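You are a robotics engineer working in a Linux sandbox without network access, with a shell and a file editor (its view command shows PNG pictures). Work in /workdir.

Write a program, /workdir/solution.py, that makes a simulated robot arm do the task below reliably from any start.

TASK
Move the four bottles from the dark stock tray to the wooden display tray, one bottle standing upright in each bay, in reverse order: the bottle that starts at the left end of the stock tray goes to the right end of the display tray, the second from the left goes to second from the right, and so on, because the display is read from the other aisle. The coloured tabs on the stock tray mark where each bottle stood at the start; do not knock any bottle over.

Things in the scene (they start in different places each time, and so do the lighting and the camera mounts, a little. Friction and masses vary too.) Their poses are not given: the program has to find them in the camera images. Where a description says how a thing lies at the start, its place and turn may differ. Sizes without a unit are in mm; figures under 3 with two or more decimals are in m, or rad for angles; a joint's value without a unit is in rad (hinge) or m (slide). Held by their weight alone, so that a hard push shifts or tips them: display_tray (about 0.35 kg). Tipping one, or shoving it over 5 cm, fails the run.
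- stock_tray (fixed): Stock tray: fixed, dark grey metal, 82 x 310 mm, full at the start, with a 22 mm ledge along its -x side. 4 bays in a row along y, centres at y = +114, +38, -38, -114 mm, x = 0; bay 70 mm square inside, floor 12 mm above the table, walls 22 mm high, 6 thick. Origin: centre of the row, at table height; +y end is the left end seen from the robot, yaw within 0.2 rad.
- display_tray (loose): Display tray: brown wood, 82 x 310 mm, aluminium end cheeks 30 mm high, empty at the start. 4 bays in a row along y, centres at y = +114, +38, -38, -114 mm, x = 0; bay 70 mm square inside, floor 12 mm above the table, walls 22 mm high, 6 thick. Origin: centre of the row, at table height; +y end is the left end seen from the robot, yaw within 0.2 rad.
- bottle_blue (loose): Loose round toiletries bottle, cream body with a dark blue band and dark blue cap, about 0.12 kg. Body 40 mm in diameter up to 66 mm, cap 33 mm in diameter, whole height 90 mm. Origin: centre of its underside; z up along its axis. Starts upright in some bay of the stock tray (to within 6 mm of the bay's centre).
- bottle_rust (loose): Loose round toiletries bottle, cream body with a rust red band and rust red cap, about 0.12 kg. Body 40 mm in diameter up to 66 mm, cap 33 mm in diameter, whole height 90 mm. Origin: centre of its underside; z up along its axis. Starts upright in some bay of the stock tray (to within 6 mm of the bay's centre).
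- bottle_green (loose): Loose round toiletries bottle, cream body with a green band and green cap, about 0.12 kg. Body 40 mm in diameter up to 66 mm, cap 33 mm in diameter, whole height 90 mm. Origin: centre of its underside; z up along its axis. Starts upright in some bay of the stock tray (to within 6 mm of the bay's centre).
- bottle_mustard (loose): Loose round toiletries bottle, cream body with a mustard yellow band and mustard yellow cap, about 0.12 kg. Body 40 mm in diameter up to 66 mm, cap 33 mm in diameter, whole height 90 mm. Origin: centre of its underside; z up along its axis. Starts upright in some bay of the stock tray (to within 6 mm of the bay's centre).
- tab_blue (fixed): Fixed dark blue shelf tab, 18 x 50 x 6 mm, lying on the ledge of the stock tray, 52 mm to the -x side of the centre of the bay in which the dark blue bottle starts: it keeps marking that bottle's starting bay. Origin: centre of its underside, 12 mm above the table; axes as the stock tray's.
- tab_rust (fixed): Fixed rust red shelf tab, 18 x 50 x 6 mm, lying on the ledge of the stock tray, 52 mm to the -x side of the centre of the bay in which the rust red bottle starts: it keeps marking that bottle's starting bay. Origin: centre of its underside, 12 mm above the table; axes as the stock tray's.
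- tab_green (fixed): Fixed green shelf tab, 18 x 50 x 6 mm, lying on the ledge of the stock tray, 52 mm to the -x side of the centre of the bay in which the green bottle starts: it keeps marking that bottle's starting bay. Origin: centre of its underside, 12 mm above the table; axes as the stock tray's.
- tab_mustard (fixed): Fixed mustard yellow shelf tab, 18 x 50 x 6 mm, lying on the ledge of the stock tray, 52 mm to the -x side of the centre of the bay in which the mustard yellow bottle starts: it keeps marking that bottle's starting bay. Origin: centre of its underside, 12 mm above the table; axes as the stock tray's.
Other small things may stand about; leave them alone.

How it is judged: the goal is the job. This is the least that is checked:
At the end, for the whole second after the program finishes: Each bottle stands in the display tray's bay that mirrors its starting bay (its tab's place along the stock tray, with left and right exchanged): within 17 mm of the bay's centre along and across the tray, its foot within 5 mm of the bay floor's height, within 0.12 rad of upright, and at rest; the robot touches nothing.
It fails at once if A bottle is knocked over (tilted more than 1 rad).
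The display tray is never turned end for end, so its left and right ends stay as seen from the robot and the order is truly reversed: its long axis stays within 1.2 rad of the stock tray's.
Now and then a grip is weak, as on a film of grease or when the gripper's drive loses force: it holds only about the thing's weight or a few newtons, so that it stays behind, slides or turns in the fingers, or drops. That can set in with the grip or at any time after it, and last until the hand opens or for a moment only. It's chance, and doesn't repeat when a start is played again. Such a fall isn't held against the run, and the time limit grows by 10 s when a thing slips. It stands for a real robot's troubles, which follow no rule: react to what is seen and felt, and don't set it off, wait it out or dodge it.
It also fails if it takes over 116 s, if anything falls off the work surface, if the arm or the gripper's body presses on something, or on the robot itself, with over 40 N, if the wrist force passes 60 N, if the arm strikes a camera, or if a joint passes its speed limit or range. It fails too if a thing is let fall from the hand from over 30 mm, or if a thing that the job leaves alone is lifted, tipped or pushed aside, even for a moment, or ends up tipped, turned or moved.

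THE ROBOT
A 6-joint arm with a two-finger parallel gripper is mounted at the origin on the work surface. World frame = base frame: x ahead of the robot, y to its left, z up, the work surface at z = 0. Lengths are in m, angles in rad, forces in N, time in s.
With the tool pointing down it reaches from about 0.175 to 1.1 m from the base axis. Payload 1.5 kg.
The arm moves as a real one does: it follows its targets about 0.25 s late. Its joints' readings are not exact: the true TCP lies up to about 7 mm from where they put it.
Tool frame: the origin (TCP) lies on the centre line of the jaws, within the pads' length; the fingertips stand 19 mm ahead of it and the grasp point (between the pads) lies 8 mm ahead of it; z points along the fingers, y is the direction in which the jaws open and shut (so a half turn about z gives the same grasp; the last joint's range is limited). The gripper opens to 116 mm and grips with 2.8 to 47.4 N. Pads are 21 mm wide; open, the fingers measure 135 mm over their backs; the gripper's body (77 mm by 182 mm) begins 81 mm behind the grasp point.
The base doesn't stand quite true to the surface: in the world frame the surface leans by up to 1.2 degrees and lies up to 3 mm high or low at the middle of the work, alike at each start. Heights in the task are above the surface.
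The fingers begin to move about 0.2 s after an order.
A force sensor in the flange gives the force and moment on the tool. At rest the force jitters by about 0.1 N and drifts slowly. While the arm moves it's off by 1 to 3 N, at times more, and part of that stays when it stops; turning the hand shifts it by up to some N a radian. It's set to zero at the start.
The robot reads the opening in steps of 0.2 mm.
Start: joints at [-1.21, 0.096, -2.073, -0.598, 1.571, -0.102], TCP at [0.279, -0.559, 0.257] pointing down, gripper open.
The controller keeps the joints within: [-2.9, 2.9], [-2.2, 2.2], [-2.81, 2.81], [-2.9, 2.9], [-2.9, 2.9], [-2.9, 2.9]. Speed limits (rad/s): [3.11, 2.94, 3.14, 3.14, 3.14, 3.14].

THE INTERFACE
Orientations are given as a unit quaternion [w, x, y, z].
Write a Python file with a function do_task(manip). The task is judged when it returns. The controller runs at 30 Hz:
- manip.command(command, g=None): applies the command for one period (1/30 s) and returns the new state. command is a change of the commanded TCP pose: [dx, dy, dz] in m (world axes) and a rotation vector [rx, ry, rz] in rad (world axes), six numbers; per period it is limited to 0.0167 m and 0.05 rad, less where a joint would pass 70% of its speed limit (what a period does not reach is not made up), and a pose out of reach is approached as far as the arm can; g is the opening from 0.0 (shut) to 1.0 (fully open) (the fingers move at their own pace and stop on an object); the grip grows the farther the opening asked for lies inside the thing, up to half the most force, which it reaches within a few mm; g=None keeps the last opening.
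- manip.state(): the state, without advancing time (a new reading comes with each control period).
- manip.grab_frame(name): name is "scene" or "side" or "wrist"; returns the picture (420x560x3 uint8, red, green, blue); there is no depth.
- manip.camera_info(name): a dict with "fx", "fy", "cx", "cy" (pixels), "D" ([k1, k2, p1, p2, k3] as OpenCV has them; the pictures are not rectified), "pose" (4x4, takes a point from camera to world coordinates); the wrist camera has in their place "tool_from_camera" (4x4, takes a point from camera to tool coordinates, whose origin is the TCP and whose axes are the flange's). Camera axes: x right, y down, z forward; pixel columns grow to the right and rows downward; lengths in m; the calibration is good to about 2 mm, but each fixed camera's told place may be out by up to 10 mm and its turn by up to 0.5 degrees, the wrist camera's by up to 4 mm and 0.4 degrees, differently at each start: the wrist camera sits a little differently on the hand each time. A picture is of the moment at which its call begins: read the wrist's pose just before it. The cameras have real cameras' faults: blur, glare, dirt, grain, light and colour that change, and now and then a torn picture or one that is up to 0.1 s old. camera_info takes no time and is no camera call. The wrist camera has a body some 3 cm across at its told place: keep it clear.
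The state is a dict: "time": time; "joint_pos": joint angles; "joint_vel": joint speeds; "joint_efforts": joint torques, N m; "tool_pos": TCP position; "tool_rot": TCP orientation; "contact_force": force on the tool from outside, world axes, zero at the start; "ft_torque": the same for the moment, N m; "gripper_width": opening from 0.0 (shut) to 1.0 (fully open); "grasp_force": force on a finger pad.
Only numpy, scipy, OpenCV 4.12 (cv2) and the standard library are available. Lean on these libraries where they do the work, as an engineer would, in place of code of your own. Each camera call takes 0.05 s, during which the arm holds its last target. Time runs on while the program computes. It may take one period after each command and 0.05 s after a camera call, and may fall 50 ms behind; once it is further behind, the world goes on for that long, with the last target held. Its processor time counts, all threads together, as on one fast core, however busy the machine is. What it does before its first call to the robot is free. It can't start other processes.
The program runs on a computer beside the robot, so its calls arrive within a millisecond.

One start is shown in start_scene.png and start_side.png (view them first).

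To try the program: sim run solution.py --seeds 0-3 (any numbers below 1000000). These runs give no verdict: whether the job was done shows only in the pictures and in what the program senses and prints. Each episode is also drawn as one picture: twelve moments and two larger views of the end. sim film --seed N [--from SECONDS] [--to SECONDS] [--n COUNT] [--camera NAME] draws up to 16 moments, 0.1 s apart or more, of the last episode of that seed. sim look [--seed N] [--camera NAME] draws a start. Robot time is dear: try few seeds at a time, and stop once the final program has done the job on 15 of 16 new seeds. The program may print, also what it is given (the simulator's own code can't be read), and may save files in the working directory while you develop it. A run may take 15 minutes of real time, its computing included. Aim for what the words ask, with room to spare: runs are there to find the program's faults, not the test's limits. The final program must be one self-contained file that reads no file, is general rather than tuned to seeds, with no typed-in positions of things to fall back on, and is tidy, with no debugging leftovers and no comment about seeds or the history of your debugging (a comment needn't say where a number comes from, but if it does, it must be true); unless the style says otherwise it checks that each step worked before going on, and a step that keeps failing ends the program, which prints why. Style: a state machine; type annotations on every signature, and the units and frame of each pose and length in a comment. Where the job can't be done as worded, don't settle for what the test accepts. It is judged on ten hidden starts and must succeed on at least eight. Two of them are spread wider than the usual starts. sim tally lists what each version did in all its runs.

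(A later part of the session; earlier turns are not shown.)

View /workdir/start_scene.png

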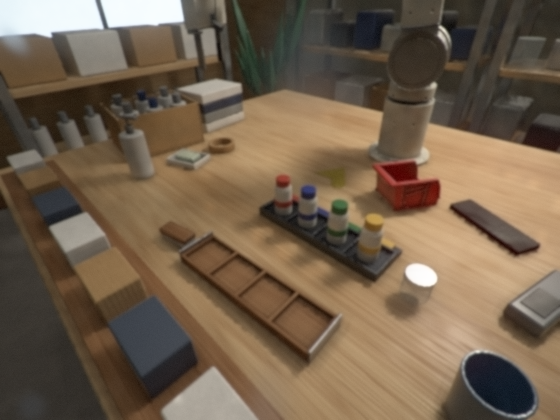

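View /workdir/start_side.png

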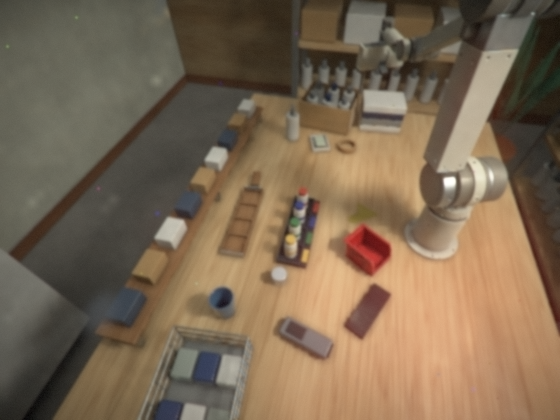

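```bash
cd /workdir; cat > solution.py <<'E'
"""Move four bottles from the stock tray to the display tray, in reverse order.

Everything is located with the wrist camera. A state machine (class Job) takes the bottles
one at a time and checks each step; a bottle that slips is put down, or searched for, and
taken again.

Units: m, rad, s and N; picture coordinates are in pixels. Frames:
  world   the robot's base frame, z up; used wherever no other frame is named
  tool    origin at the TCP, z along the fingers, y across the jaws
  tray    origin at the centre of the row at table height, +y to the left end, z up
  bottle  origin at the centre of the underside (the foot); heights run along its axis
"""
from __future__ import annotations

from dataclasses import dataclass, replace
from enum import Enum, auto
from itertools import product
from typing import Any, Callable, Iterable, Sequence

import cv2
import numpy as np
from scipy import ndimage
from scipy.optimize import linear_sum_assignment, minimize
from scipy.spatial.transform import Rotation

Array = np.ndarray
Reading = dict[str, Any]             # one state of the robot
Guard = Callable[[Reading], bool]    # true when a move must stop

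UP = np.array([0.0, 0.0, 1.0])       # unit vector, world
COLOURS = ("blue", "rust", "green", "mustard")

# Trays: m, tray frame.
BAY_Y = (0.114, 0.038, -0.038, -0.114)
BAY_HALF = 0.035
TRAY_HALF_X, TRAY_HALF_Y = 0.041, 0.155
FLOOR_Z, WALL_Z, CHEEK_Z = 0.012, 0.022, 0.030
CHEEK_THICKNESS, LEDGE_WIDTH = 0.005, 0.022
TAB_X, TAB_Z, TAB_HALF_X, TAB_HALF_Y = -0.052, 0.018, 0.009, 0.025

# Bottle: m, bottle frame.
BODY_RADIUS, BOTTLE_HEIGHT = 0.020, 0.090
# Its look, piece by piece: (from height, to height, lower radius, upper radius, coloured).
BOTTLE_PIECES = ((0.000, 0.020, 0.020, 0.020, False), (0.020, 0.038, 0.020, 0.020, True),
                 (0.038, 0.066, 0.020, 0.020, False), (0.066, 0.076, 0.020, 0.015, False),
                 (0.076, 0.090, 0.0165, 0.0165, True))

# Hand and wrist: m, tool frame.
FULL_OPENING, WORK_OPENING, SQUEEZE_OPENING = 0.116, 0.068, 0.020
TIP_Z, GRASP_Z, PALM_Z, BODY_END_Z, WRIST_Z = 0.019, 0.008, -0.073, -0.170, -0.222
FINGER_HALF_X, FINGER_THICKNESS = 0.0105, 0.0095
PALM_HALF_X, PALM_HALF_Y = 0.0385, 0.091
WRIST_LINK, WRIST_RADIUS, CAMERA_RADIUS = 0.169, 0.055, 0.025

# Heights above the table, m.
CARRY_HEIGHT = 0.042      # of a carried bottle's foot: over the trays' walls, and a short fall
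CLEAR_HEIGHT = 0.128      # of anything that passes over standing bottles
SURVEY_HEIGHT, TRAY_VIEW_HEIGHT, CLOSE_VIEW_HEIGHT = 0.56, 0.33, 0.20   # of the TCP

WORK_CENTRE = np.array([0.55, 0.0, 0.0])   # m, world: what the first picture is aimed at
WORK_HALF = np.array([0.42, 0.50])         # m, world x and y: extent of the maps around it
HAND_YAW = -np.pi / 2                      # rad, world: jaws across the rows

RATE = 30.0                                              # Hz
FAST, CARRY, SLOW, CREEP = 0.45, 0.22, 0.12, 0.018       # m/s, peak speeds
TURN_SPEED = 1.3                                         # rad/s, peak
BUMP_FORCE, TOUCH_FORCE = 12.0, 4.0                      # N, change of the wrist force

UPRIGHT = 0.15            # rad: a bottle that leans less is taken to stand
BAY_TOLERANCE = 0.013     # m, tray frame: how far from its bay's centre a bottle may stand
GOOD_MATCH = 0.55         # least agreement (0 to 1) of a bottle's model with a picture
MAX_TRIES = 5             # per bottle


class StepFailed(Exception):
    """A step keeps failing; the message says why."""


# ---------------------------------------------------------------- geometry

@dataclass(frozen=True)
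class Pose:
    pos: Array        # m, origin in the parent frame (world, unless said otherwise)
    rot: Rotation     # from own axes to the parent's

    def apply(self, points: Array) -> Array:
        """Points (m) from this frame to the parent frame."""
        return np.asarray(points) @ self.rot.as_matrix().T + self.pos

    def local(self, points: Array) -> Array:
        """Points (m) from the parent frame to this frame."""
        return (np.asarray(points) - self.pos) @ self.rot.as_matrix()

    def at_height(self, z: float) -> Pose:
        """The same pose with its origin at z (m, world)."""
        return Pose(np.r_[self.pos[:2], z], self.rot)

    @property
    def yaw(self) -> float:
        """Heading of the x axis (rad, world)."""
        x, y, _ = self.rot.apply([1.0, 0.0, 0.0])
        return float(np.arctan2(y, x))


@dataclass(frozen=True)
class Bottle:
    foot: Array       # m, world (tool frame where the bottle is called `held`)
    axis: Array       # unit vector from foot to cap, same frame

    def at(self, height: float) -> Array:
        """The point (m) on the axis at `height` (m, bottle frame)."""
        return self.foot + height * self.axis

    def seen_from(self, pose: Pose) -> Bottle:
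        return Bottle(pose.local(self.foot), pose.rot.inv().apply(self.axis))

    def carried_by(self, pose: Pose) -> Bottle:
        return Bottle(pose.apply(self.foot), pose.rot.apply(self.axis))

    @property
    def tilt(self) -> float:
        return angle_between(self.axis, UP)


def unit(vector: Array) -> Array:
    return vector / np.linalg.norm(vector)


def angle_between(a: Array, b: Array) -> float:
    return float(np.arccos(np.clip(unit(a) @ unit(b), -1.0, 1.0)))


def about_z(angle: float) -> Rotation:
    return Rotation.from_rotvec(angle * UP)


def turn_onto(a: Array, b: Array) -> Rotation:
    """The least rotation that takes direction a to direction b."""
    return Rotation.align_vectors([b], [a])[0]


def pointing_down(yaw: float) -> Rotation:
    return about_z(yaw) * Rotation.from_rotvec([np.pi, 0.0, 0.0])


def lean_and_yaw(rot: Rotation) -> Array:
    """A tool orientation as [lean rotation vector, yaw] (rad, world)."""
    lean = turn_onto(-UP, rot.apply(UP))
    return np.r_[lean.as_rotvec(), Pose(np.zeros(3), lean.inv() * rot).yaw]


def lattice(*axes: Iterable[float]) -> Array:
    """All combinations of the given coordinates, one per row."""
    return np.stack(np.meshgrid(*axes, indexing="ij"), -1).reshape(-1, len(axes))


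def cross_axes(axis: Array) -> Array:
    """Two unit vectors (rows) at right angles to `axis` and to each other."""
    return np.linalg.svd(axis[None])[2][1:]


def bay_floor(tray: Pose, bay: int) -> Array:
    """Centre of a bay's floor (m, world)."""
    return tray.apply([0.0, BAY_Y[bay], FLOOR_Z])


def maximise(score: Callable[[Array], float], steps: Sequence[float]) -> Array:
    """The offset near zero with the best score; `steps` gives each parameter's scale."""
    size = len(steps)
    simplex = np.vstack([np.zeros(size), np.eye(size)])
    options = {"initial_simplex": simplex, "xatol": 0.05, "fatol": np.inf, "maxfev": 60 * size}
    return steps * minimize(lambda p: -score(p * steps), simplex[0], method="Nelder-Mead",
                            options=options).x


# ---------------------------------------------------------------- pictures

@dataclass(frozen=True)
class Camera:
    focal: Array      # pixels
    centre: Array     # pixels
    radial: Array     # k1, k2, k3
    mount: Pose       # m, tool frame

    @staticmethod
    def from_info(info: dict[str, Any]) -> Camera:
        matrix = np.asarray(info["tool_from_camera"])
        return Camera(np.array([info["fx"], info["fy"]]), np.array([info["cx"], info["cy"]]),
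                      np.asarray(info["D"])[[0, 1, 4]],
                      Pose(matrix[:3, 3].copy(), Rotation.from_matrix(matrix[:3, :3])))

    def project(self, points: Array) -> Array:
        """Pixels of points (m, tool frame)."""
        local = self.mount.local(points)
        flat = local[..., :2] / np.maximum(local[..., 2:], 0.01)
        r2 = np.minimum((flat ** 2).sum(-1, keepdims=True), 1.0)
        k1, k2, k3 = self.radial
        return flat * (1 + r2 * (k1 + r2 * (k2 + r2 * k3))) * self.focal + self.centre


def ramp(values: Array, low: float, high: float) -> Array:
    return np.clip((values - low) / (high - low), 0.0, 1.0)


def sample(image: Array, pixels: Array, outside: float = 0.0) -> Array:
    """Bilinear samples of a one-channel image."""
    return ndimage.map_coordinates(image, [pixels[..., 1], pixels[..., 0]], order=1, cval=outside)


def fill_hull(image: Array, pixels: Array, value: int) -> None:
    hull = cv2.convexHull(np.rint(pixels * 16).astype(np.int32))
    cv2.fillConvexPoly(image, hull, value, shift=4)


def paint_bottle(view: View, bottle: Bottle) -> tuple[tuple[slice, slice], Array]:
    """A window of the picture and in it the bottle's look: 0 nothing, 1 cream, 2 coloured."""
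    pieces = np.array(BOTTLE_PIECES, float)
    angles = np.linspace(0.0, 2 * np.pi, 20, endpoint=False)
    ring = np.c_[np.cos(angles), np.sin(angles)] @ cross_axes(bottle.axis)
    rims = bottle.foot + pieces[:, :2, None, None] * bottle.axis + pieces[:, 2:4, None, None] * ring
    pixels = view.project(rims.reshape(len(pieces), -1, 3))
    size = view.visible.shape[::-1]
    low = np.clip(pixels.min((0, 1)).astype(int), 0, np.subtract(size, 1))
    high = np.clip(pixels.max((0, 1)).astype(int) + 2, low + 1, size)
    labels = np.zeros((high - low)[::-1], np.uint8)
    eye_height = (view.eye - bottle.foot) @ bottle.axis
    for i in np.argsort(-np.abs(pieces[:, :2].mean(1) - eye_height)):
        fill_hull(labels, pixels[i] - low, 2 if pieces[i, 4] else 1)
    return (slice(low[1], high[1]), slice(low[0], high[0])), labels


class View:
    """A wrist picture, as colour maps measured against the table's own colour."""

    def __init__(self, picture: Array, camera: Camera, tool: Pose, opening: float) -> None:
        self.camera = camera
        self.tool = tool                             # world
        self.eye = tool.apply(camera.mount.pos)      # m, world
        self.visible = self._beside_hand(picture.shape[:2], opening)
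        log = cv2.log(cv2.GaussianBlur(picture.astype(np.float32), (0, 0), 0.8) + 4.0)
        red, green, blue = cv2.split(log)
        maps = np.array([red - green, green - blue, (red + green + blue) / 3])
        maps -= self._table_colour(maps[:, ::4, ::4][:, self.visible[::4, ::4] > 0])[:, None, None]
        self.redness, self.yellowness, self.lightness = maps
        a, b = self.redness, self.yellowness
        self.tint = {
            "blue": ramp(-b, 0.46, 0.64),
            "rust": ramp(a - 0.5 * b, 0.24, 0.42),
            "green": np.minimum(ramp(b - a, 0.12, 0.32), ramp(-a, 0.20, 0.36)),
            "mustard": np.minimum(ramp(b, 0.06, 0.22), 1 - ramp(np.abs(a), 0.14, 0.26))}
        self.cream = (ramp(-a - b, 0.10, 0.28) * ramp(self.lightness, -0.70, -0.35)
                      * (1 - self.tint["blue"]) * (1 - self.tint["green"]))

    def _beside_hand(self, shape: tuple[int, int], opening: float) -> Array:
        """1 where the hand, open by `opening` (m), leaves the view free, else 0."""
        mask = np.ones(shape, np.uint8)
        inner, x = opening / 2, FINGER_HALF_X + 0.002          # m, tool frame
        boxes = [((-0.04, 0.004), (-0.12, 0.12), (PALM_Z, PALM_Z))]
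        for side in (-1, 1):
            boxes.append(((-x, x), (side * (inner - 0.001), side * (inner + 0.012)),
                          (PALM_Z, TIP_Z + 0.002)))
            boxes.append(((-x, x), (side * inner, side * 0.12), (PALM_Z, PALM_Z)))
        for box in boxes:
            fill_hull(mask, self.camera.project(lattice(*box)), 0)
        return mask.astype(np.float32)

    @staticmethod
    def _table_colour(samples: Array) -> Array:
        """Median of the lighter half of the wood-coloured samples."""
        a, b, _ = samples
        wooden = (a > 0.03) & (a < 0.45) & (b > 0.10) & (b < 0.65)
        if wooden.mean() > 0.05:
            samples = samples[:, wooden]
        return np.median(samples[:, samples[2] >= np.median(samples[2])], axis=1)

    def project(self, points: Array) -> Array:
        """Pixels of points (m, world)."""
        return self.camera.project(self.tool.local(points))

    def on_plane(self, pixel: Array, z: float) -> Array:
        """The point (m, world) at height z that is seen at a pixel; distortion is neglected."""
        ray = np.r_[(pixel - self.camera.centre) / self.camera.focal, 1.0]
        ray = (self.tool.rot * self.camera.mount.rot).apply(ray)
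        return self.eye + ray * (z - self.eye[2]) / ray[2]

    def without(self, bottles: Iterable[Bottle]) -> Array:
        """The visibility map with these bottles blanked out."""
        weight = self.visible.copy()
        for bottle in bottles:
            window, labels = paint_bottle(self, bottle)
            weight[window][labels > 0] = 0.0
        return weight


def calibrate_mount(views: Sequence[View]) -> Camera:
    """The camera, shifted on the hand so that the fully open fingers are where it sees them."""
    camera = views[0].camera
    inner, outer, pad_x, pad_z = FULL_OPENING / 2, 0.0666, 0.0095, 0.018    # m, tool frame
    edges = np.array([np.linspace(start, end, 12) for s in (-1, 1) for start, end in (
        ((0.008, s * inner, pad_z), (-0.008, s * inner, pad_z)),
        ((-pad_x, s * inner, 0.015), (-pad_x, s * inner, -0.030)),
        ((FINGER_HALF_X, s * outer, 0.017), (FINGER_HALF_X, s * outer, -0.010)),
        ((FINGER_HALF_X, s * 0.0615, TIP_Z), (FINGER_HALF_X, s * 0.066, TIP_Z)))])
    pixels = camera.project(edges)
    along = pixels[:, -1] - pixels[:, 0]
    normals = (along[:, ::-1] * [1, -1] / np.linalg.norm(along, axis=1, keepdims=True))[:, None]
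    middles = camera.project(np.array([[0.0, s * 0.062, 0.005] for s in (-1, 1)]).repeat(4, 0))
    normals *= np.sign(((pixels[:, :1] - middles[:, None]) * normals).sum(-1, keepdims=True))
    woodiness = np.median([v.lightness + v.redness + v.yellowness for v in views], axis=0)

    def contrast(shift: Array) -> float:
        at = camera.project(edges - shift)
        step = sample(woodiness, at + 1.2 * normals) - sample(woodiness, at - 1.2 * normals)
        return float(np.tanh(step.mean(1)).mean() - 0.01 * (shift[2] / 0.003) ** 2)

    span = np.linspace(-0.006, 0.006, 13)                       # m, tool frame
    shift = max(lattice(span, span, [0.0]), key=contrast)
    shift = shift + maximise(lambda d: contrast(shift + d), np.full(3, 0.001))
    if contrast(shift) < 0.1:
        print("The fingers are not seen clearly; the told camera mount is used.")
        return camera
    return replace(camera, mount=Pose(camera.mount.pos + shift, camera.mount.rot))


# ---------------------------------------------------------------- finding the trays

def outlines(centre_x: float, half_x: float, half_y: float, z: float) -> tuple[Array, Array]:
    """Points on the sides of one rectangle per bay (m, tray frame), and outward normals."""
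    along = np.linspace(-0.75, 0.75, 9)[:, None]
    points, normals = [], []
    for y, (nx, ny) in product(BAY_Y, ((1, 0), (-1, 0), (0, 1), (0, -1))):
        normal = np.array([nx, ny, 0.0])
        points.append([centre_x, y, z] + (normal + along * [ny, nx, 0]) * [half_x, half_y, 0])
        normals.append([normal])
    return np.array(points), np.array(normals)


def fit_outlines(tray: Pose, points: Array, normals: Array,
                 layers: Sequence[tuple[View, Array, Array]], reach: float,
                 fit_height: bool) -> tuple[Pose, float]:
    """Move a tray by up to about `reach` (m) so that the maps rise along the normals.

    A layer is (view, map, weight). Returns the pose and the mean step, at most 1.
    """
    sides = np.array([points + 0.002 * normals, points - 0.002 * normals])    # m, tray frame

    def moved(d: Array) -> Pose:
        """d: x, y (m, world), yaw (rad) and, if present, z (m, world)."""
        return Pose(tray.pos + np.r_[d[:2], d[3:].sum()], about_z(d[2]) * tray.rot)

    weights = [sample(weight, view.project(tray.apply(sides))).min(0) for view, _, weight in layers]
    total = max(sum(w.sum() for w in weights), 0.25 * points[..., 0].size)

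    def step(d: Array) -> float:
        at = moved(d).apply(sides)
        pairs = [sample(image, view.project(at)) for view, image, _ in layers]
        return sum((np.tanh(p[0] - p[1]) * w).sum() for p, w in zip(pairs, weights)) / total

    span = np.arange(-reach, reach + 1e-6, 0.003)               # m, world
    start = max(lattice(span, span, [-0.02, 0.0, 0.02]), key=step)
    start = np.r_[start, [0.0] * fit_height]
    best = start + maximise(lambda d: step(start + d),
                            np.array([0.002, 0.002, 0.01, 0.004])[:len(start)])
    return moved(best), step(best)


def fit_display(tray: Pose, views: Sequence[View], bottles: Sequence[Bottle],
                reach: float, fit_height: bool) -> tuple[Pose, float]:
    """Fit to the rims of the bays: the walls' tops are lighter than the insides."""
    layers = [(v, 5.0 * v.lightness, v.without(bottles)) for v in views]
    return fit_outlines(tray, *outlines(0.0, BAY_HALF, BAY_HALF, WALL_Z), layers, reach, fit_height)


def fit_stock(tray: Pose, views: Sequence[View]) -> tuple[Pose, float]:
    """Fit to the edges of the coloured tabs."""
    layers = [(v, -sum(v.tint.values()) - 2.0 * v.lightness, v.visible) for v in views]
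    return fit_outlines(tray, *outlines(TAB_X, TAB_HALF_X, TAB_HALF_Y, TAB_Z), layers, 0.006, True)


def scan_for_tray(view: View, layers: Sequence[tuple[Array, Callable[[Array, Array], Array]]],
                  away_from: Pose | None = None) -> Pose:
    """The tray pose (world) at which the maps, seen from above, best fit their patterns.

    A layer is (map, pattern); a pattern weighs points x, y (m, tray frame).
    """
    cell = 0.003                                                # m
    xs, ys = (np.arange(-half, half, cell) for half in WORK_HALF)
    points = (WORK_CENTRE + lattice(xs, ys, [TAB_Z])).reshape(len(xs), len(ys), 3)
    pixels = view.project(points)
    plans = [sample(image * view.visible, pixels) for image, _ in layers]
    allowed = np.ones(points.shape[:2], bool)
    if away_from is not None:
        allowed = (np.abs(away_from.local(points)[..., :2]) > [0.07, 0.28]).any(-1)
    offsets = cell * lattice(np.arange(-45, 46), np.arange(-65, 66), [0]).reshape(91, 131, 3)
    found = []
    for yaw in np.arange(-0.40, 0.401, 0.04):
        x, y, _ = np.moveaxis(offsets @ about_z(yaw).as_matrix(), -1, 0)
        score = sum(cv2.filter2D(plan, -1, pattern(x, y).astype(np.float32),
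                                 borderType=cv2.BORDER_CONSTANT)
                    for plan, (_, pattern) in zip(plans, layers))
        at = np.unravel_index(np.argmax(np.where(allowed, score, -np.inf)), score.shape)
        found.append((score[at], Pose(points[at] - TAB_Z * UP, about_z(yaw))))
    return max(found, key=lambda item: item[0])[1]


def more_than(inside: Array, *around: Array) -> Array:
    """Weights giving the mean over `inside` less the average of the means over the others."""
    return inside / inside.sum() - sum(region / region.sum() for region in around) / len(around)


def along_bays(y: Array) -> Array:
    """Distance (m) from y (tray frame) to the nearest bay centre."""
    return np.abs(y[..., None] - BAY_Y).min(-1)


def scan_for_stock(view: View) -> Pose:
    def tabs(x: Array, y: Array) -> Array:
        tab = (np.abs(x - TAB_X) < TAB_HALF_X) & (along_bays(y) < TAB_HALF_Y)
        return more_than(tab, (np.abs(x - TAB_X) < 0.02) & (np.abs(y) < TRAY_HALF_Y) & ~tab)

    def body(x: Array, y: Array) -> Array:
        inside = (np.abs(x) < TRAY_HALF_X) & (np.abs(y) < TRAY_HALF_Y)
        return inside / inside.sum()

    grey = ramp(-view.redness - view.yellowness, 0.15, 0.40)
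    return scan_for_tray(view, [(np.minimum(sum(view.tint.values()), 1.0), tabs), (grey, body)])


def scan_for_display(view: View, stock: Pose) -> Pose:
    def body(x: Array, y: Array) -> Array:
        dx, dy = np.abs(x) - TRAY_HALF_X, np.abs(y) - TRAY_HALF_Y
        return more_than((dx < 0) & (dy < 0), (dx > 0) & (dx < 0.012) & (dy < 0),
                         (dy > 0) & (dy < 0.012) & (dx < 0))

    def walls(x: Array, y: Array) -> Array:
        rim = np.maximum(np.abs(x), along_bays(y)) - BAY_HALF
        return more_than((rim > 0) & (rim < 0.006), (rim < 0) & (rim > -0.006))

    wooden = ramp(view.redness, -0.12, -0.04) * (1 - ramp(view.redness, 0.35, 0.5))
    brown = wooden * ramp(view.redness - view.yellowness - 0.4 * view.lightness, 0.05, 0.25)
    ridges = np.clip(view.lightness - cv2.GaussianBlur(view.lightness, (0, 0), 3.0), -0.1, 0.1)
    return scan_for_tray(view, [(brown, body), (10.0 * ridges, walls)], away_from=stock)


def read_tabs(stock: Pose, views: Sequence[View]) -> tuple[dict[str, int], float]:
    """Each colour's starting bay, and how plainly (0 to 1) the weakest tab shows."""
    points = stock.apply(lattice(BAY_Y, [-0.015, 0.0, 0.015], [-0.003, 0.003]).dot(
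        [[0, 1, 0], [0, 1, 0], [1, 0, 0]]) + [TAB_X, 0.0, TAB_Z]).reshape(4, -1, 3)
    shown = np.max([[sample(v.tint[c] * v.visible, v.project(points)).mean(1) for c in COLOURS]
                    for v in views], axis=0)
    colours, bays = linear_sum_assignment(shown, maximize=True)
    return dict(zip(COLOURS, bays.tolist())), float(shown[colours, bays].min())


# ---------------------------------------------------------------- finding a bottle

class BottleFinder:
    """Compares the painted model of one bottle with pictures."""

    def __init__(self, colour: str, views: Sequence[View], tab: Array) -> None:
        """tab: corners (m, world) of the tab of this colour, which is left out of account."""
        self.colour, self.views = colour, views
        self.weights = [view.visible.copy() for view in views]
        for view, weight in zip(views, self.weights):
            fill_hull(weight, view.project(tab), 0)

    def _tally(self, bottle: Bottle) -> Array:
        """Rows cream and coloured: pixels that agree with the model, and pixels compared."""
        tally = np.zeros((2, 2))
        for view, weight in zip(self.views, self.weights):
            window, labels = paint_bottle(view, bottle)
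            for row, image in enumerate((view.cream, view.tint[self.colour])):
                compared = weight[window] * (labels == row + 1)
                tally[row] += (compared * image[window]).sum(), compared.sum()
        return tally

    def evidence(self, bottle: Bottle) -> float:
        """Pixels for the model less pixels against it; the colour counts double."""
        return float([1.0, 2.0] @ self._tally(bottle) @ [2.0, -1.0])

    def match(self, bottle: Bottle) -> float:
        """Agreement from 0 to 1; it needs both the colour and the cream body."""
        agreeing, compared = self._tally(bottle).T
        cream, colour = agreeing / np.maximum(compared, 50.0)
        return float(min(colour, 0.3 + cream))

    def refine(self, bottle: Bottle, shifts: Array, turns: Array) -> Bottle:
        """Best fit when it may move along `shifts` and turn about `turns` (unit rows, world)."""
        pivot = 0.06                                            # m, bottle frame

        def moved(d: Array) -> Bottle:
            axis = Rotation.from_rotvec(d[len(shifts):] @ turns).apply(bottle.axis)
            return Bottle(bottle.at(pivot) + d[:len(shifts)] @ shifts - pivot * axis, axis)

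        steps = np.array([0.004] * len(shifts) + [0.1] * len(turns))
        return moved(maximise(lambda d: self.evidence(moved(d)), steps))

    def standing_near(self, foot: Array) -> Bottle:
        """Best upright fit within about 2 cm of `foot` (m, world), at that height."""
        span = np.linspace(-0.016, 0.016, 5)                    # m, world
        start = max((Bottle(foot + d, UP) for d in lattice(span, span, [0.0])), key=self.evidence)
        return self.refine(start, np.eye(3)[:2], np.empty((0, 3)))

    def anywhere(self, table_z: float) -> Bottle | None:
        """Best fit, standing or lying, with its cap on any patch of its colour."""
        tilts_and_heights = ((0.35, 0.095), (1.25, 0.045), (np.pi / 2, 0.020), (np.pi / 2, 0.042))
        poses = [(UP, 0.083), (UP, 0.095)] + [     # axis, and the cap's height (m) over the table
            (Rotation.from_euler("yz", [tilt, heading]).apply(UP), height)
            for tilt, height in tilts_and_heights for heading in np.arange(12) * np.pi / 6]
        guesses = []
        for view, weight in zip(self.views, self.weights):
            patches = cv2.morphologyEx((view.tint[self.colour] * weight > 0.5).astype(np.uint8),
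                                       cv2.MORPH_OPEN, np.ones((3, 3), np.uint8))
            _, _, stats, centres = cv2.connectedComponentsWithStats(patches)
            cap_area = np.pi * (0.0165 * view.camera.focal[0] / (view.eye[2] - 0.06)) ** 2
            misfit = np.abs(np.log(stats[1:, cv2.CC_STAT_AREA] / cap_area))
            for centre in centres[1:][[i for i in np.argsort(misfit)[:5] if misfit[i] < 1.8]]:
                guesses += [Bottle(view.on_plane(centre, table_z + height) - 0.083 * axis, axis)
                            for axis, height in poses]
        shifts = np.eye(3)[:3 if len(self.views) > 1 else 2]
        fits = [self.refine(guess, shifts, cross_axes(guess.axis))
                for guess in sorted(guesses, key=self.evidence)[-3:]]
        return max((fit for fit in fits if self.match(fit) > GOOD_MATCH),
                   key=self.evidence, default=None)


# ---------------------------------------------------------------- room to move

def box_distance(points: Array, low: Sequence[float], high: Sequence[float]) -> Array:
    """Signed distance (m) from points to an axis-aligned box in the same frame."""
    excess = np.maximum(low - points, points - high)
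    return np.linalg.norm(np.maximum(excess, 0.0), axis=-1) + np.minimum(excess.max(-1), 0.0)


def hand_points(opening: float) -> Array:
    """Points (m, tool frame) on the fingers, open by `opening` (m), and on the hand's body."""
    ys = np.array([opening / 2, opening / 2 + FINGER_THICKNESS])
    fingers = lattice([-FINGER_HALF_X, 0.0, FINGER_HALF_X], np.r_[ys, -ys],
                      np.linspace(PALM_Z, TIP_Z, 8))
    body = lattice(np.linspace(-PALM_HALF_X, PALM_HALF_X, 5),
                   np.linspace(-PALM_HALF_Y, PALM_HALF_Y, 11), np.linspace(BODY_END_Z, PALM_Z, 5))
    return np.vstack([fingers, body])


def wrist_link(tool: Pose) -> tuple[Array, float]:
    """Points along the last wrist link (m, world) and the last joint's angle (rad), roughly."""
    wrist = tool.apply([0.0, 0.0, WRIST_Z])
    outward = unit(np.cross(tool.rot.apply(UP), np.cross(wrist, UP)))
    x, y, _ = tool.rot.inv().apply(outward)
    return np.linspace(wrist, wrist - WRIST_LINK * outward, 5), float(np.arctan2(-y, x))


class World:
    """What is known of the trays, the bottles and the other things on the table."""

    VOXEL = 0.0125    # m

    def __init__(self, stock: Pose, display: Pose, start_bays: dict[str, int]) -> None:
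        self.stock, self.display = stock, display       # tray frames, world
        self.start_bays = start_bays
        self.bottles = {c: Bottle(bay_floor(stock, bay), UP) for c, bay in start_bays.items()}
        self._corner = np.r_[WORK_CENTRE[:2] - WORK_HALF, 0.015]   # m, world: the first voxel
        self._room = np.ones((1, 1, 1))                 # m, distance to the nearest other thing

    def goal(self, colour: str) -> Array:
        """Where the bottle's foot belongs (m, world)."""
        return bay_floor(self.display, len(BAY_Y) - 1 - self.start_bays[colour])

    def in_place(self, colour: str) -> bool:
        bottle = self.bottles[colour]
        offset = self.display.rot.inv().apply(bottle.foot - self.goal(colour))
        return bottle.tilt < UPRIGHT and np.abs(offset[:2]).max() < BAY_TOLERANCE

    def tab_corners(self, colour: str) -> Array:
        """Corners (m, world) of a box a little larger than the tab."""
        corners = lattice([-0.012, 0.012], [-0.028, 0.028], [FLOOR_Z, TAB_Z])    # m, tray frame
        return self.stock.apply(corners + [TAB_X, BAY_Y[self.start_bays[colour]], 0.0])

    def others(self, colour: str) -> list[Bottle]:
        return [bottle for c, bottle in self.bottles.items() if c != colour]

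    @property
    def table_z(self) -> float:
        """Height of the table (m, world) near the trays."""
        return float(self.stock.pos[2] + self.display.pos[2]) / 2

    def support_z(self, point: Array) -> float:
        """Height (m, world) of the bay floor or the table under a point (m, world)."""
        for tray in (self.stock, self.display):
            if (np.abs(tray.local(point)[:2]) < [TRAY_HALF_X, TRAY_HALF_Y]).all():
                return float(tray.pos[2] + FLOOR_Z)
        return self.table_z

    def map_other_things(self, views: Sequence[View]) -> None:
        """Space counts as taken unless some view sees table, tray or bottle behind it."""
        counts = np.r_[2 * WORK_HALF / self.VOXEL, 12].astype(int)
        voxels = self._corner + self.VOXEL * lattice(*map(np.arange, counts))
        free = np.zeros(len(voxels), bool)
        for view in views:
            strange = ((np.hypot(view.redness, view.yellowness) > 0.2)
                       | (view.lightness < -1.0)).astype(np.uint8)
            for tray, ledge in ((self.stock, LEDGE_WIDTH), (self.display, 0.0)):
                fill_hull(strange, view.project(tray.apply(lattice(
                    [-0.050 - ledge, 0.050], [-0.167, 0.167], [0.0, CHEEK_Z]))), 0)
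            for bottle in self.bottles.values():
                fill_hull(strange, view.project(bottle.foot + lattice(
                    [-0.03, 0.03], [-0.03, 0.03], [0.0, BOTTLE_HEIGHT])), 0)
            strange = cv2.morphologyEx(strange, cv2.MORPH_OPEN, np.ones((7, 7), np.uint8))
            free |= sample(view.visible * (1 - strange), view.project(voxels)) > 0.5
        self._room = (ndimage.distance_transform_edt(free.reshape(counts)) - 0.5) * self.VOXEL

    def room(self, points: Array, colour: str) -> Array:
        """Distance (m) from points (m, world) to the nearest thing but the table and this bottle."""
        index = np.moveaxis((points - self._corner) / self.VOXEL, -1, 0)
        above = np.maximum(index[2] - self._room.shape[2] + 1, 0.0) * self.VOXEL
        distances = [ndimage.map_coordinates(self._room, index, order=1, mode="nearest") + above]
        x, y, end = TRAY_HALF_X, TRAY_HALF_Y, TRAY_HALF_Y + CHEEK_THICKNESS
        in_stock, in_display = self.stock.local(points), np.abs(self.display.local(points))
        distances += [box_distance(in_stock, (-x - LEDGE_WIDTH, -y, -1.0), (x, y, WALL_Z)),
                      box_distance(in_display, (-x, -y, -1.0), (x, y, WALL_Z)),
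                      box_distance(in_display, (-x, y, -1.0), (x, end, CHEEK_Z))]
        for bottle in self.others(colour):
            height = (points - bottle.foot) @ bottle.axis
            radial = np.linalg.norm(points - bottle.foot - height[..., None] * bottle.axis, axis=-1)
            distances.append(box_distance(np.stack([radial, height], -1),
                                          (-1.0, 0.0), (BODY_RADIUS, BOTTLE_HEIGHT)))
        return np.min(distances, axis=0)


class Planner:
    """Chooses hand poses and paths that keep clear of everything but the bottle in question."""

    AMPLE = 0.012     # m: clearance beyond this earns nothing

    def __init__(self, world: World, camera: Camera, colour: str) -> None:
        self.world, self.camera, self.colour = world, camera, colour
        self.hand = hand_points(WORK_OPENING)                   # m, tool frame

    def clearance(self, tool: Pose) -> float:
        """Least distance (m) of the open hand, the camera and the wrist from anything."""
        link, last_joint = wrist_link(tool)
        if abs(last_joint) > 2.45:
            return -1.0
        points = np.vstack([tool.apply(self.hand), tool.apply(self.camera.mount.pos), link])
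        radii = np.r_[np.zeros(len(self.hand)), CAMERA_RADIUS, np.full(len(link), WRIST_RADIUS)]
        over_table = points[:, 2] - self.world.table_z + 0.006
        return float((np.minimum(self.world.room(points, self.colour), over_table) - radii).min())

    def _best(self, options: Iterable[tuple[Pose, float]]) -> tuple[Pose, float]:
        """Of (pose, penalty in m), the pose with the most clearance for its penalty."""
        rated = [(pose, self.clearance(pose), penalty) for pose, penalty in options]
        return max(rated, key=lambda r: min(r[1], self.AMPLE) - r[2])[:2]

    def grasp(self, bottle: Bottle) -> tuple[Pose, float]:
        """The tool pose (world) at which to close on the bottle, and its clearance (m)."""
        def holding(rot: Rotation, height: float) -> Pose:
            return Pose(bottle.at(height) - rot.apply(GRASP_Z * UP), rot)

        if bottle.tilt < UPRIGHT:
            across = (self.world.stock.yaw + self.world.display.yaw) / 2 + HAND_YAW
            return self._best(
                (holding(pointing_down(across + turn), height), 0.002 * abs(turn) + 0.3 * height)
                for turn in np.arange(-2, 9) * np.pi / 8 for height in (0.040, 0.050))
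        # The hand leans towards the cap, and leans the other way once the bottle is upright.
        towards_cap = np.arctan2(bottle.axis[1], bottle.axis[0])
        options = []
        for lean, flip, height in product(np.arange(0.0, 1.1, 0.13), (0.0, np.pi),
                                          (0.035, 0.045, 0.055)):
            later = bottle.tilt - lean
            if 0.0 <= later < 1.2:
                rot = about_z(towards_cap) * Rotation.from_euler("y", lean) * pointing_down(flip)
                penalty = 0.01 * (lean ** 2 + later ** 2) + 0.1 * abs(height - 0.045)
                options.append((holding(rot, height), penalty))
        return self._best(options)

    def placing(self, tool: Pose, held: Bottle, foot: Array) -> tuple[Pose, float]:
        """The tool pose (world) that stands the held bottle on `foot`, and its clearance (m)."""
        righted = turn_onto(tool.rot.apply(held.axis), UP) * tool.rot
        turns = np.arange(-8, 8) * np.pi / 8
        return self._best((Pose(foot - rot.apply(held.foot), rot), 0.002 * abs(turn))
                          for turn in turns for rot in [about_z(turn) * righted])

    def resting_places(self, near: Array) -> list[Array]:
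        """Empty bays and bare table where a bottle can stand (m, world), the nearest first."""
        world = self.world
        bays = np.array([bay_floor(tray, bay) for tray in (world.stock, world.display)
                         for bay in range(len(BAY_Y))])
        span = np.linspace(-0.15, 0.15, 16)                     # m, world
        table = np.r_[near[:2], world.table_z] + lattice(span, span, [0.0])
        places = np.vstack([bays[world.room(bays + 0.06 * UP, self.colour) > 0.035],
                            table[world.room(table + 0.015 * UP, self.colour) > 0.030]])
        return sorted(places, key=lambda place: np.linalg.norm(place[:2] - near[:2]))

    def low_route(self, start: Pose, end: Pose, held: Bottle) -> list[Array] | None:
        """TCP waypoints (m, world) that steer the upright bottle round whatever stands."""
        angles = np.arange(12) * np.pi / 6
        ring = BODY_RADIUS * np.c_[np.cos(angles), np.sin(angles)] @ cross_axes(held.axis)
        fingers = lattice([-FINGER_HALF_X, FINGER_HALF_X], [-0.03, 0.03], [TIP_Z])
        palm = lattice([-PALM_HALF_X, PALM_HALF_X], [-PALM_HALF_Y, PALM_HALF_Y], [PALM_Z])
        load = start.rot.apply(np.vstack([held.foot + ring, fingers, palm]))   # m, from the TCP
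        gap = self.world.display.pos[0] - self.world.stock.pos[0]              # m, world x
        routes = [np.array([start.pos, end.pos])]
        routes += [np.array([start.pos, start.pos + [out, 0, 0], end.pos - [back, 0, 0], end.pos])
                   for out, back in product(gap * np.array([0, 0.25, 0.5, 0.75, 1.0]), repeat=2)]

        def worth(route: Array) -> float:
            legs = np.linalg.norm(np.diff(route, axis=0), axis=1)
            path = np.vstack([np.linspace(a, b, int(leg / 0.012) + 2)
                              for a, b, leg in zip(route, route[1:], legs)])
            room = self.world.room(path[:, None] + load, self.colour).min(1)
            if room.min() < 0.007:
                return -np.inf
            squeeze = np.maximum(0.018 - room, 0.0).max()
            return -legs.sum() - 0.05 * np.count_nonzero(legs) - 30.0 * squeeze

        values = [worth(route) for route in routes]
        return list(routes[np.argmax(values)][1:]) if max(values) > -np.inf else None


# ---------------------------------------------------------------- the robot

class Robot:
    """Smooth, guarded moves, the gripper, and wrist pictures."""

    def __init__(self, manip: Any) -> None:
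        self.manip = manip
        self.camera = Camera.from_info(manip.camera_info("wrist"))
        self.target = self.pose                                 # commanded tool pose, world

    @property
    def pose(self) -> Pose:
        """Measured tool pose (world)."""
        state = self.manip.state()
        return Pose(np.array(state["tool_pos"]),
                    Rotation.from_quat(state["tool_rot"], scalar_first=True))

    @property
    def opening(self) -> float:
        """Measured gap between the pads (m)."""
        return float(self.manip.state()["gripper_width"]) * FULL_OPENING

    def _step_to(self, pose: Pose) -> Reading:
        command = np.r_[pose.pos - self.target.pos, (pose.rot * self.target.rot.inv()).as_rotvec()]
        self.target = pose
        return self.manip.command(command)

    def wait(self, seconds: float) -> list[Reading]:
        return [self._step_to(self.target) for _ in range(round(seconds * RATE))]

    def move(self, goal: Pose, speed: float, guard: Guard | None = None) -> bool:
        """Move straight to `goal` (world). False if the guard stopped the move."""
        start, turn_from = self.target.pos, lean_and_yaw(self.target.rot)
        shift, turn = goal.pos - start, lean_and_yaw(goal.rot) - turn_from
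        cruise = max(np.linalg.norm(shift) / speed, np.linalg.norm(turn) / TURN_SPEED) * RATE
        if cruise < 0.01:
            return True
        ease = min(9, int(cruise) + 2)                          # periods to gather speed
        pace = np.convolve(np.ones(int(cruise) + 1), np.ones(ease))
        for share in np.cumsum(pace) / pace.sum():
            angles = turn_from + share * turn
            rot = Rotation.from_rotvec(angles[:3]) * pointing_down(angles[3])
            state = self._step_to(Pose(start + share * shift, rot))
            if guard and guard(state):
                return False
        return True

    def settle(self, guard: Guard | None = None) -> bool:
        """Wait until the arm has caught up. False if the guard fired first."""
        for period in range(int(1.2 * RATE)):
            state = self._step_to(self.target)
            if guard and guard(state):
                return False
            if period >= 5 and np.abs(state["joint_vel"]).max() < 0.025:
                break
        return True

    def halt(self) -> None:
        """Take back the part of the commanded motion that the arm has not yet made."""
        here = Pose(self.pose.pos, self.target.rot)
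        start = self.target.pos
        periods = int(np.linalg.norm(here.pos - start) / 0.015) + 1
        for pos in np.linspace(start, here.pos, periods + 1)[1:]:
            self._step_to(Pose(pos, here.rot))

    def reach(self, goal: Pose, speed: float) -> None:
        """Move through free space to `goal` (world) and check the arrival."""
        for _ in range(3):
            self.move(goal, speed)
            self.settle()
            pose = self.pose
            if (np.linalg.norm(pose.pos - goal.pos) < 0.005
                    and (pose.rot * goal.rot.inv()).magnitude() < 0.02):
                return
            self.wait(0.3)
            self.target = self.pose
        raise StepFailed(f"the arm does not reach {goal.pos.round(3)}")

    def force_guard(self, limit: float) -> Guard:
        """A guard that fires when the wrist force differs from now by `limit` (N)."""
        rest = np.mean([state["contact_force"] for state in self.wait(0.1)], axis=0)
        return lambda state: bool(np.linalg.norm(state["contact_force"] - rest) > limit)

    def order_opening(self, opening: float) -> None:
        """Start the fingers towards a gap (m)."""
        self.manip.command(np.zeros(6), opening / FULL_OPENING)

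    def set_opening(self, opening: float) -> None:
        """Move the fingers towards a gap (m) and wait until they stop."""
        self.order_opening(opening)
        self.wait(0.3)
        for _ in range(20):
            before = self.opening
            self.wait(0.1)
            if abs(self.opening - before) < 0.0005:
                break

    def look(self, frames: int = 3) -> View:
        """A view from the median of some frames, which drops grain and a torn frame."""
        pose = self.pose
        pictures = np.sort([self.manip.grab_frame("wrist") for _ in range(frames)], axis=0)
        return View(pictures[frames // 2], self.camera, pose, self.opening)


# ---------------------------------------------------------------- the job

class State(Enum):
    SURVEY = auto()
    CHOOSE = auto()
    APPROACH = auto()
    GRASP = auto()
    LIFT = auto()
    CARRY = auto()
    RESCUE = auto()
    SET_DOWN = auto()
    RELEASE = auto()
    SEARCH = auto()
    INSPECT = auto()
    DONE = auto()


class Job:
    """The state machine: each state is a method that returns the next state."""

    world: World
    colour: str       # the bottle being dealt with
    pose: Pose        # world: the tool pose planned for grasping or setting down
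    held: Bottle      # tool frame: how the bottle sits in the hand
    seen: Bottle      # tool frame: the camera's reading of that, to tell changes by

    def __init__(self, manip: Any) -> None:
        self.robot = Robot(manip)
        self.tries = dict.fromkeys(COLOURS, 0)

    def run(self) -> None:
        handlers = {
            State.SURVEY: self.survey, State.CHOOSE: self.choose, State.APPROACH: self.approach,
            State.GRASP: self.grasp, State.LIFT: self.lift, State.CARRY: self.carry,
            State.RESCUE: self.rescue, State.SET_DOWN: self.set_down, State.RELEASE: self.release,
            State.SEARCH: self.search, State.INSPECT: self.inspect}
        state = State.SURVEY
        try:
            while state is not State.DONE:
                state = handlers[state]()
        except StepFailed as failure:
            self.say(f"Stopped in {state.name}: {failure}.")

    # ---- helpers

    def say(self, text: str) -> None:
        print(f"{self.robot.manip.state()['time']:5.1f} s  {text}")

    @property
    def planner(self) -> Planner:
        return Planner(self.world, self.robot.camera, self.colour)

    def finder(self, views: Sequence[View], colour: str | None = None) -> BottleFinder:
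        colour = colour or self.colour
        return BottleFinder(colour, views, self.world.tab_corners(colour))

    def count_try(self, trouble: str) -> None:
        self.say(f"{self.colour}: {trouble}")
        self.tries[self.colour] += 1
        if self.tries[self.colour] > MAX_TRIES:
            raise StepFailed(f"too many setbacks with the {self.colour} bottle, last: {trouble}")

    def overhead(self, pose: Pose, held: Bottle | None = None) -> Pose:
        """The pose (world) raised until hand, wrist and held bottle pass over standing bottles."""
        lowest = min(pose.apply(hand_points(WORK_OPENING))[:, 2].min(),
                     wrist_link(pose)[0][:, 2].min() - WRIST_RADIUS)
        if held is not None:
            bottle = held.carried_by(pose)
            lowest = min(lowest, bottle.foot[2] - BODY_RADIUS * np.sin(bottle.tilt))
        rise = max(self.world.table_z + CLEAR_HEIGHT - lowest, 0.0)
        return pose.at_height(pose.pos[2] + rise)

    def travel(self, goal: Pose) -> None:
        """Take the empty hand up, then across to `goal` (world)."""
        start = self.overhead(self.robot.target)
        if start.pos[2] - self.robot.target.pos[2] > 0.005:
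            self.robot.move(start, CARRY)
            self.robot.wait(0.15)
        self.robot.reach(goal, FAST)

    def view_of(self, point: Array, height: float, aside: float = 0.0) -> Pose:
        """A tool pose (world) at `height` (m) that shows a point (m, world) above the fingers.

        `aside` (m, world x) moves the hand, for a second line of sight.
        """
        return Pose(np.array([point[0] + aside - 0.018, point[1] + 0.02 + 0.14 * height, height]),
                    pointing_down(HAND_YAW))

    def gripping(self) -> bool:
        return 0.028 < self.robot.opening < 0.050

    def read_hand(self, start: Bottle) -> Bottle | None:
        """The bottle between the pads (tool frame) as the camera sees it, if it does."""
        view = self.robot.look()
        finder = self.finder([view])
        x, y, z = view.tool.rot.as_matrix().T
        pads = GRASP_Z * UP                                     # m, tool frame
        guesses = [Bottle(pads + turn.apply(start.at(-slide) - pads), turn.apply(start.axis))
                   for slide in np.arange(-0.01, 0.051, 0.01)
                   for turn in Rotation.from_euler("y", np.linspace(-0.8, 0.8, 9))]
        best = max((guess.carried_by(view.tool) for guess in guesses), key=finder.evidence)
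        best = finder.refine(best, np.array([x, z]), y[None])
        return best.seen_from(view.tool) if finder.match(best) > GOOD_MATCH else None

    def grip_unchanged(self) -> bool:
        """Look at the held bottle; if it has slid or turned, note its new place in the hand."""
        seen = self.read_hand(self.seen) if self.gripping() else None
        if seen is None:
            return False
        slid = np.linalg.norm(seen.at(0.06) - self.seen.at(0.06))
        if slid < 0.006 and angle_between(seen.axis, self.seen.axis) < 0.12:
            return True
        self.held = self.seen = seen
        return False

    def slip_guard(self) -> Guard:
        """A guard that fires on a bump, a change in the jaws, or a bottle seen to move in them."""
        def match() -> float:
            view = self.robot.look(frames=1)
            return self.finder([view]).match(self.seen.carried_by(view.tool))

        bumped, opening, at_first = self.robot.force_guard(BUMP_FORCE), self.robot.opening, match()
        periods = 0

        def slipping(state: Reading) -> bool:
            nonlocal periods
            periods += 1
            if bumped(state) or abs(self.robot.opening - opening) > 0.002:
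                return True
            return periods % 5 == 0 and match() < at_first - 0.15 and match() < at_first - 0.15

        return slipping

    def follow_display(self, views: Sequence[View]) -> None:
        """The display tray is loose: keep its pose up to date."""
        world = self.world
        tray, quality = fit_display(world.display, views, list(world.bottles.values()), 0.006, False)
        if quality > 0.3:
            world.display = tray

    # ---- states

    def survey(self) -> State:
        """Find both trays, read the tabs and map what else stands about."""
        robot = self.robot
        robot.move(robot.target.at_height(robot.target.pos[2] + 0.06), FAST)
        for aside in (0.0, -0.08, 0.08):                        # m, world x
            robot.reach(self.view_of(WORK_CENTRE, SURVEY_HEIGHT, aside), FAST)
            views = [robot.look()]
            stock = scan_for_stock(views[0])
            display = scan_for_display(views[0], stock)
            for tray in (display, stock):
                robot.reach(self.view_of(tray.apply([0.0, 0.03, 0.0]), TRAY_VIEW_HEIGHT), FAST)
                views.append(robot.look())
            robot.camera = calibrate_mount(views)
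            for view in views:
                view.camera, view.eye = robot.camera, view.tool.apply(robot.camera.mount.pos)
            stock, stock_quality = fit_stock(stock, views[2:])
            display, display_quality = fit_display(display, views[1:2], [], 0.012, True)
            start_bays, tab_quality = read_tabs(stock, views)
            if min(stock_quality, display_quality, tab_quality) > 0.3:
                self.world = World(stock, display, start_bays)
                self.world.map_other_things(views)
                self.say(f"stock, left to right: {', '.join(sorted(COLOURS, key=start_bays.get))}")
                return State.CHOOSE
            self.say("the trays are not seen clearly")
        raise StepFailed("the trays were not found")

    def choose(self) -> State:
        """Standing bottles first, from the stock tray's right end, which leaves the way free."""
        world = self.world
        waiting = [colour for colour in COLOURS if not world.in_place(colour)]
        if not waiting:
            return State.INSPECT

        def urgency(colour: str) -> tuple[bool, bool, int]:
            bottle = world.bottles[colour]
            in_the_way = any(np.linalg.norm(bottle.at(0.045)[:2] - world.goal(other)[:2]) < 0.075
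                             for other in waiting if other != colour)
            return in_the_way, bottle.tilt < UPRIGHT, world.start_bays[colour]

        self.colour = max(waiting, key=urgency)
        return State.APPROACH

    def approach(self) -> State:
        """Hover over the bottle and, if it stands, measure its place from close by."""
        bottle = self.world.bottles[self.colour]
        self.pose, clearance = self.planner.grasp(bottle)
        if clearance < -0.004:
            raise StepFailed(f"there is no room for the hand at the {self.colour} bottle")
        self.robot.order_opening(WORK_OPENING)
        self.travel(self.overhead(self.pose))
        if bottle.tilt < UPRIGHT:
            finder = self.finder([self.robot.look()])
            found = finder.standing_near(bottle.foot)
            if finder.match(found) < GOOD_MATCH:
                self.count_try("not where it was expected")
                return State.SEARCH
            self.world.bottles[self.colour] = found
            self.pose = Pose(self.pose.pos + found.foot - bottle.foot, self.pose.rot)
        return State.GRASP

    def grasp(self) -> State:
        """Go down round the bottle, close, and check by the jaws and the camera."""
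        robot = self.robot
        robot.move(self.pose.at_height(robot.target.pos[2]), SLOW)
        guard = robot.force_guard(BUMP_FORCE)
        if not (robot.move(self.pose, SLOW, guard) and robot.settle(guard)):
            robot.halt()
            if robot.pose.pos[2] - self.pose.pos[2] > 0.010:
                self.count_try("the hand met something on its way down")
                return State.SEARCH
            robot.move(robot.target.at_height(robot.target.pos[2] + 0.002), SLOW)
        robot.set_opening(SQUEEZE_OPENING)
        bottle = self.world.bottles[self.colour]
        planned = bottle.seen_from(robot.pose)
        centred = Bottle(planned.foot * [1, 0, 1], unit(planned.axis * [1, 0, 1]))
        seen = self.read_hand(centred) if self.gripping() else None
        if seen is None:
            self.count_try("the fingers did not close on it")
            robot.set_opening(WORK_OPENING)
            return State.SEARCH
        self.seen = seen
        self.held = centred if bottle.tilt < UPRIGHT else seen
        return State.LIFT

    def lift(self) -> State:
        """Raise the bottle over the tray's walls and see that it came along."""
        robot = self.robot
        rise = self.world.table_z + CARRY_HEIGHT - self.held.carried_by(robot.target).foot[2]
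        robot.move(robot.target.at_height(robot.target.pos[2] + max(rise, 0.02)), SLOW)
        robot.settle()
        return State.CARRY if self.grip_unchanged() else State.RESCUE

    def carry(self) -> State:
        """Take the bottle to its bay or, if the hand has no room there, to a place to regrasp."""
        robot, planner = self.robot, self.planner
        goal = self.world.goal(self.colour)
        self.pose, clearance = planner.placing(robot.target, self.held, goal)
        if clearance < 0.003:
            self.pose = self.nearest_rest(goal)
        if self.carry_over(self.pose, self.slip_guard()):
            return State.SET_DOWN if self.grip_unchanged() else State.RESCUE
        robot.halt()
        robot.settle()
        if not self.grip_unchanged():
            return State.RESCUE
        self.count_try("the carry was interrupted")
        return State.LIFT

    def nearest_rest(self, near: Array) -> Pose:
        """The tool pose (world) that stands the held bottle as close to `near` (m) as can be."""
        planner = self.planner
        for place in planner.resting_places(near)[:40]:
            pose, clearance = planner.placing(self.robot.target, self.held, place)
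            if clearance > 0.003:
                return pose
        raise StepFailed(f"there is no room to put the {self.colour} bottle down")

    def carry_over(self, pose: Pose, guard: Guard | None) -> bool:
        """Carry the bottle to above `pose` (world): low if there is a way, else over the top."""
        robot = self.robot
        start, route = robot.target, None
        foot_z = self.held.carried_by(pose).foot[2]             # m, world
        end = pose.at_height(pose.pos[2] + self.world.table_z + CARRY_HEIGHT - foot_z)
        if (pose.rot * start.rot.inv()).magnitude() < 0.25:
            level = start.at_height(end.pos[2])
            route = self.planner.low_route(level, end, self.held)
        if route is not None:
            waypoints = [level] + [Pose(point, end.rot) for point in route]
        else:
            top = max(self.overhead(p, self.held).pos[2] for p in (start, end))
            waypoints = [start.at_height(top), end.at_height(top), end]
        return all(robot.move(waypoint, CARRY, guard) for waypoint in waypoints) \
            and robot.settle(guard)

    def rescue(self) -> State:
        """The grip has given way: put the bottle down close by, or look for it if it is gone."""
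        robot, world = self.robot, self.world
        seen = self.read_hand(self.seen) if self.gripping() else None
        if seen is None:
            self.count_try("it has left the fingers")
            world.bottles[self.colour] = self.held.carried_by(robot.pose)
            robot.set_opening(WORK_OPENING)
            return State.SEARCH
        self.count_try("it has slipped in the fingers")
        self.held = self.seen = seen
        bottle = seen.carried_by(robot.pose)
        self.pose = self.nearest_rest(bottle.foot)
        place = self.held.carried_by(self.pose).foot
        if bottle.tilt < UPRIGHT and np.linalg.norm(place[:2] - bottle.foot[:2]) < 0.012:
            self.pose = robot.target.at_height(robot.target.pos[2] + place[2] - bottle.foot[2])
        else:
            self.carry_over(self.pose, None)
            if not self.grip_unchanged():
                return State.RESCUE
        return State.SET_DOWN

    def set_down(self) -> State:
        """Lower the bottle until its foot is felt to touch."""
        robot = self.robot
        floor = self.pose.pos[2]                                # m, world: the TCP's z at touch
        near = self.pose.at_height(min(floor + 0.006, robot.target.pos[2]))
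        guard = robot.force_guard(2 * TOUCH_FORCE)
        if robot.move(near, SLOW / 2, guard) and robot.settle(guard):
            guard = robot.force_guard(TOUCH_FORCE)
            if robot.move(self.pose.at_height(floor - 0.009), CREEP, guard):
                robot.settle(guard)
        robot.halt()
        self.world.bottles[self.colour] = self.held.carried_by(robot.pose)
        return State.RELEASE

    def release(self) -> State:
        """Let go, rise, and see that the bottle stands."""
        robot, world = self.robot, self.world
        robot.set_opening(WORK_OPENING)
        if robot.opening < WORK_OPENING - 0.008:
            raise StepFailed("the fingers do not open")
        foot = world.bottles[self.colour].foot
        above = self.overhead(robot.target)
        if angle_between(above.rot.apply(UP), -UP) > UPRIGHT:
            above = self.view_of(foot, CLOSE_VIEW_HEIGHT)
            self.travel(above)
        else:
            robot.reach(above, CARRY)
        views = [robot.look()]
        if not self.seen_standing(self.colour, foot, views):
            self.count_try("it does not stand as it should")
            return State.SEARCH
        self.follow_display(views)
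        if world.in_place(self.colour):
            self.say(f"{self.colour}: in its bay")
        else:
            self.count_try("it stands, but not yet in its bay")
        return State.CHOOSE

    def seen_standing(self, colour: str, near: Array, views: Sequence[View]) -> bool:
        """Whether the bottle stands upright near a point (m, world); if so, note where."""
        finder = self.finder(views, colour)
        found = finder.standing_near(np.r_[near[:2], self.world.support_z(near)])
        leaning = finder.refine(found, np.eye(3)[:2], np.eye(3)[:2])
        if finder.match(found) < GOOD_MATCH or leaning.tilt > UPRIGHT:
            return False
        self.world.bottles[colour] = found
        return True

    def search(self) -> State:
        """Find the bottle wherever and however it lies: from high up, then twice from close by."""
        robot, world = self.robot, self.world
        last = world.bottles[self.colour].at(0.045)
        for point, height in ((last, TRAY_VIEW_HEIGHT), (WORK_CENTRE, SURVEY_HEIGHT),
                              (WORK_CENTRE + [0, 0.15, 0], SURVEY_HEIGHT)):
            self.travel(self.view_of(point, height))
            rough = self.finder([robot.look()]).anywhere(world.table_z)
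            if rough is None:
                continue
            views = []
            for aside in (-0.06, 0.06):                         # m, world x
                self.travel(self.view_of(rough.at(0.045), CLOSE_VIEW_HEIGHT, aside))
                views.append(robot.look())
            found = self.finder(views).anywhere(world.table_z)
            if found is None:
                continue
            if found.tilt < UPRIGHT:
                middle = found.at(0.06)
                found = Bottle(np.r_[middle[:2], world.support_z(middle)], UP)
            world.bottles[self.colour] = found
            self.follow_display(views)
            self.say(f"{self.colour}: found at {found.foot.round(3)}, tilt {found.tilt:.2f} rad")
            return State.CHOOSE
        raise StepFailed(f"the {self.colour} bottle is nowhere to be seen")

    def inspect(self) -> State:
        """Look at the whole display tray before finishing."""
        world = self.world
        self.travel(self.view_of(world.display.apply([0.0, 0.03, 0.0]), TRAY_VIEW_HEIGHT))
        views = [self.robot.look()]
        self.follow_display(views)
        for colour in COLOURS:
            if not (self.seen_standing(colour, world.goal(colour), views) and world.in_place(colour)):
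                self.colour = colour
                self.count_try("it does not pass the last look")
                return State.SEARCH
        self.say("All four bottles stand in their bays.")
        return State.DONE


def do_task(manip: Any) -> None:
    Job(manip).run()
E
cat > dev/t1.py <<'E'
import sys;sys.path.insert(0,'/workdir')
import pickle,glob,time
from solution import *
import solution as S
np.set_printoptions(precision=4,suppress=True,linewidth=150)
def mk(sh,cam): 
    s=sh[1];return View(sh[2],cam,Pose(s['tool_pos'],Rotation.from_quat(s['tool_rot'],scalar_first=True)),s['gripper_width']*.116)
rows=[];FF=[]
for f in sorted(glob.glob('data/ex2*')):
    info,shots,log=pickle.load(open(f,'rb'));cam=Camera.from_info(info['wrist'])
    V=[mk(shots[i],cam) for i in(2,4,5,6)]
    t=time.time();c2=calibrate_mount(V[1:]);print('mount',c2.mount.pos-cam.mount.pos,time.time()-t)
    t=time.time();V=[mk(shots[i],c2) for i in(2,4,5,6)];print('view',(time.time()-t)/4)
    t=time.time();st=scan_for_stock(V[0]);di=scan_for_display(V[0],st);print(st.pos,st.yaw,di.pos,di.yaw,time.time()-t)
    for vs in (V[:1],V[1:2],V[3:]):
        t=time.time();s2,q=fit_stock(st,vs);d2,q2=fit_display(di,vs,[],.012,True);print(' ',s2.pos,round(s2.yaw,3),round(q,2),d2.pos,round(d2.yaw,3),round(q2,2),time.time()-t)
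    s2,q=fit_stock(st,V[1:2]);d2,q2=fit_display(di,V[1:2],[],.012,True)
    bays,q=read_tabs(s2,V[:2]);print(bays,q);W=World(s2,d2,bays)
    t=time.time();W.map_other_things(V[:2]);print('map',time.time()-t)
    ims=[]
    for k,i in((1,4),(2,5),(3,6)):
        im=shots[i][2].copy();v=V[k]
        for c in COLOURS:
            F=BottleFinder(c,[v],W.tab_corners(c));t=time.time();b=F.standing_near(W.bottles[c].foot);t=time.time()-t
            l=F.refine(b,np.eye(3)[:2],np.eye(3)[:2])
            print('   ',k,c,b.foot,round(F.match(b),2),(F._tally(b)[:,0]/(F._tally(b)[:,1]+1)).round(2),round(l.tilt,2),round(t,3))
            if F.match(b)>.5: FF.append((F,b))
            w,lab=paint_bottle(v,b);e=cv2.morphologyEx(lab,cv2.MORPH_GRADIENT,np.ones((2,2),np.uint8))>0;im[w][e]=(0,255,255)
        for p in v.project(d2.apply(outlines(0,.035,.035,WALL_Z)[0]).reshape(-1,3)): cv2.circle(im,tuple(p.round().astype(int)),0,(255,255,255))
        ims.append(im)
    v=V[1];m=np.dstack([v.tint['rust']+v.tint['mustard'],v.tint['green']+v.tint['mustard'],v.tint['blue']])+v.cream[...,None]*.7+.2*(1-v.visible[...,None])
    ims.append((np.clip(m,0,1)*255).astype(np.uint8));rows.append(np.hstack(ims))
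cv2.imwrite('pics/a.png',np.vstack(rows)[...,::-1])
# band/cap heights
best=[]
for lo in(.014,.018,.022,.026):
  for hi in(.030,.034,.038,.042):
    for cap in(.072,.075,.078,.081):
        S.BOTTLE_PIECES=((0,lo,.02,.02,0),(lo,hi,.02,.02,1),(hi,.066,.02,.02,0),(.066,cap,.02,.015,0),(cap,.09,.0165,.0165,1))
        best.append((sum(F.evidence(b) for F,b in FF),lo,hi,cap))
print(sorted(best)[-5:])
E
python3 dev/t1.py
```

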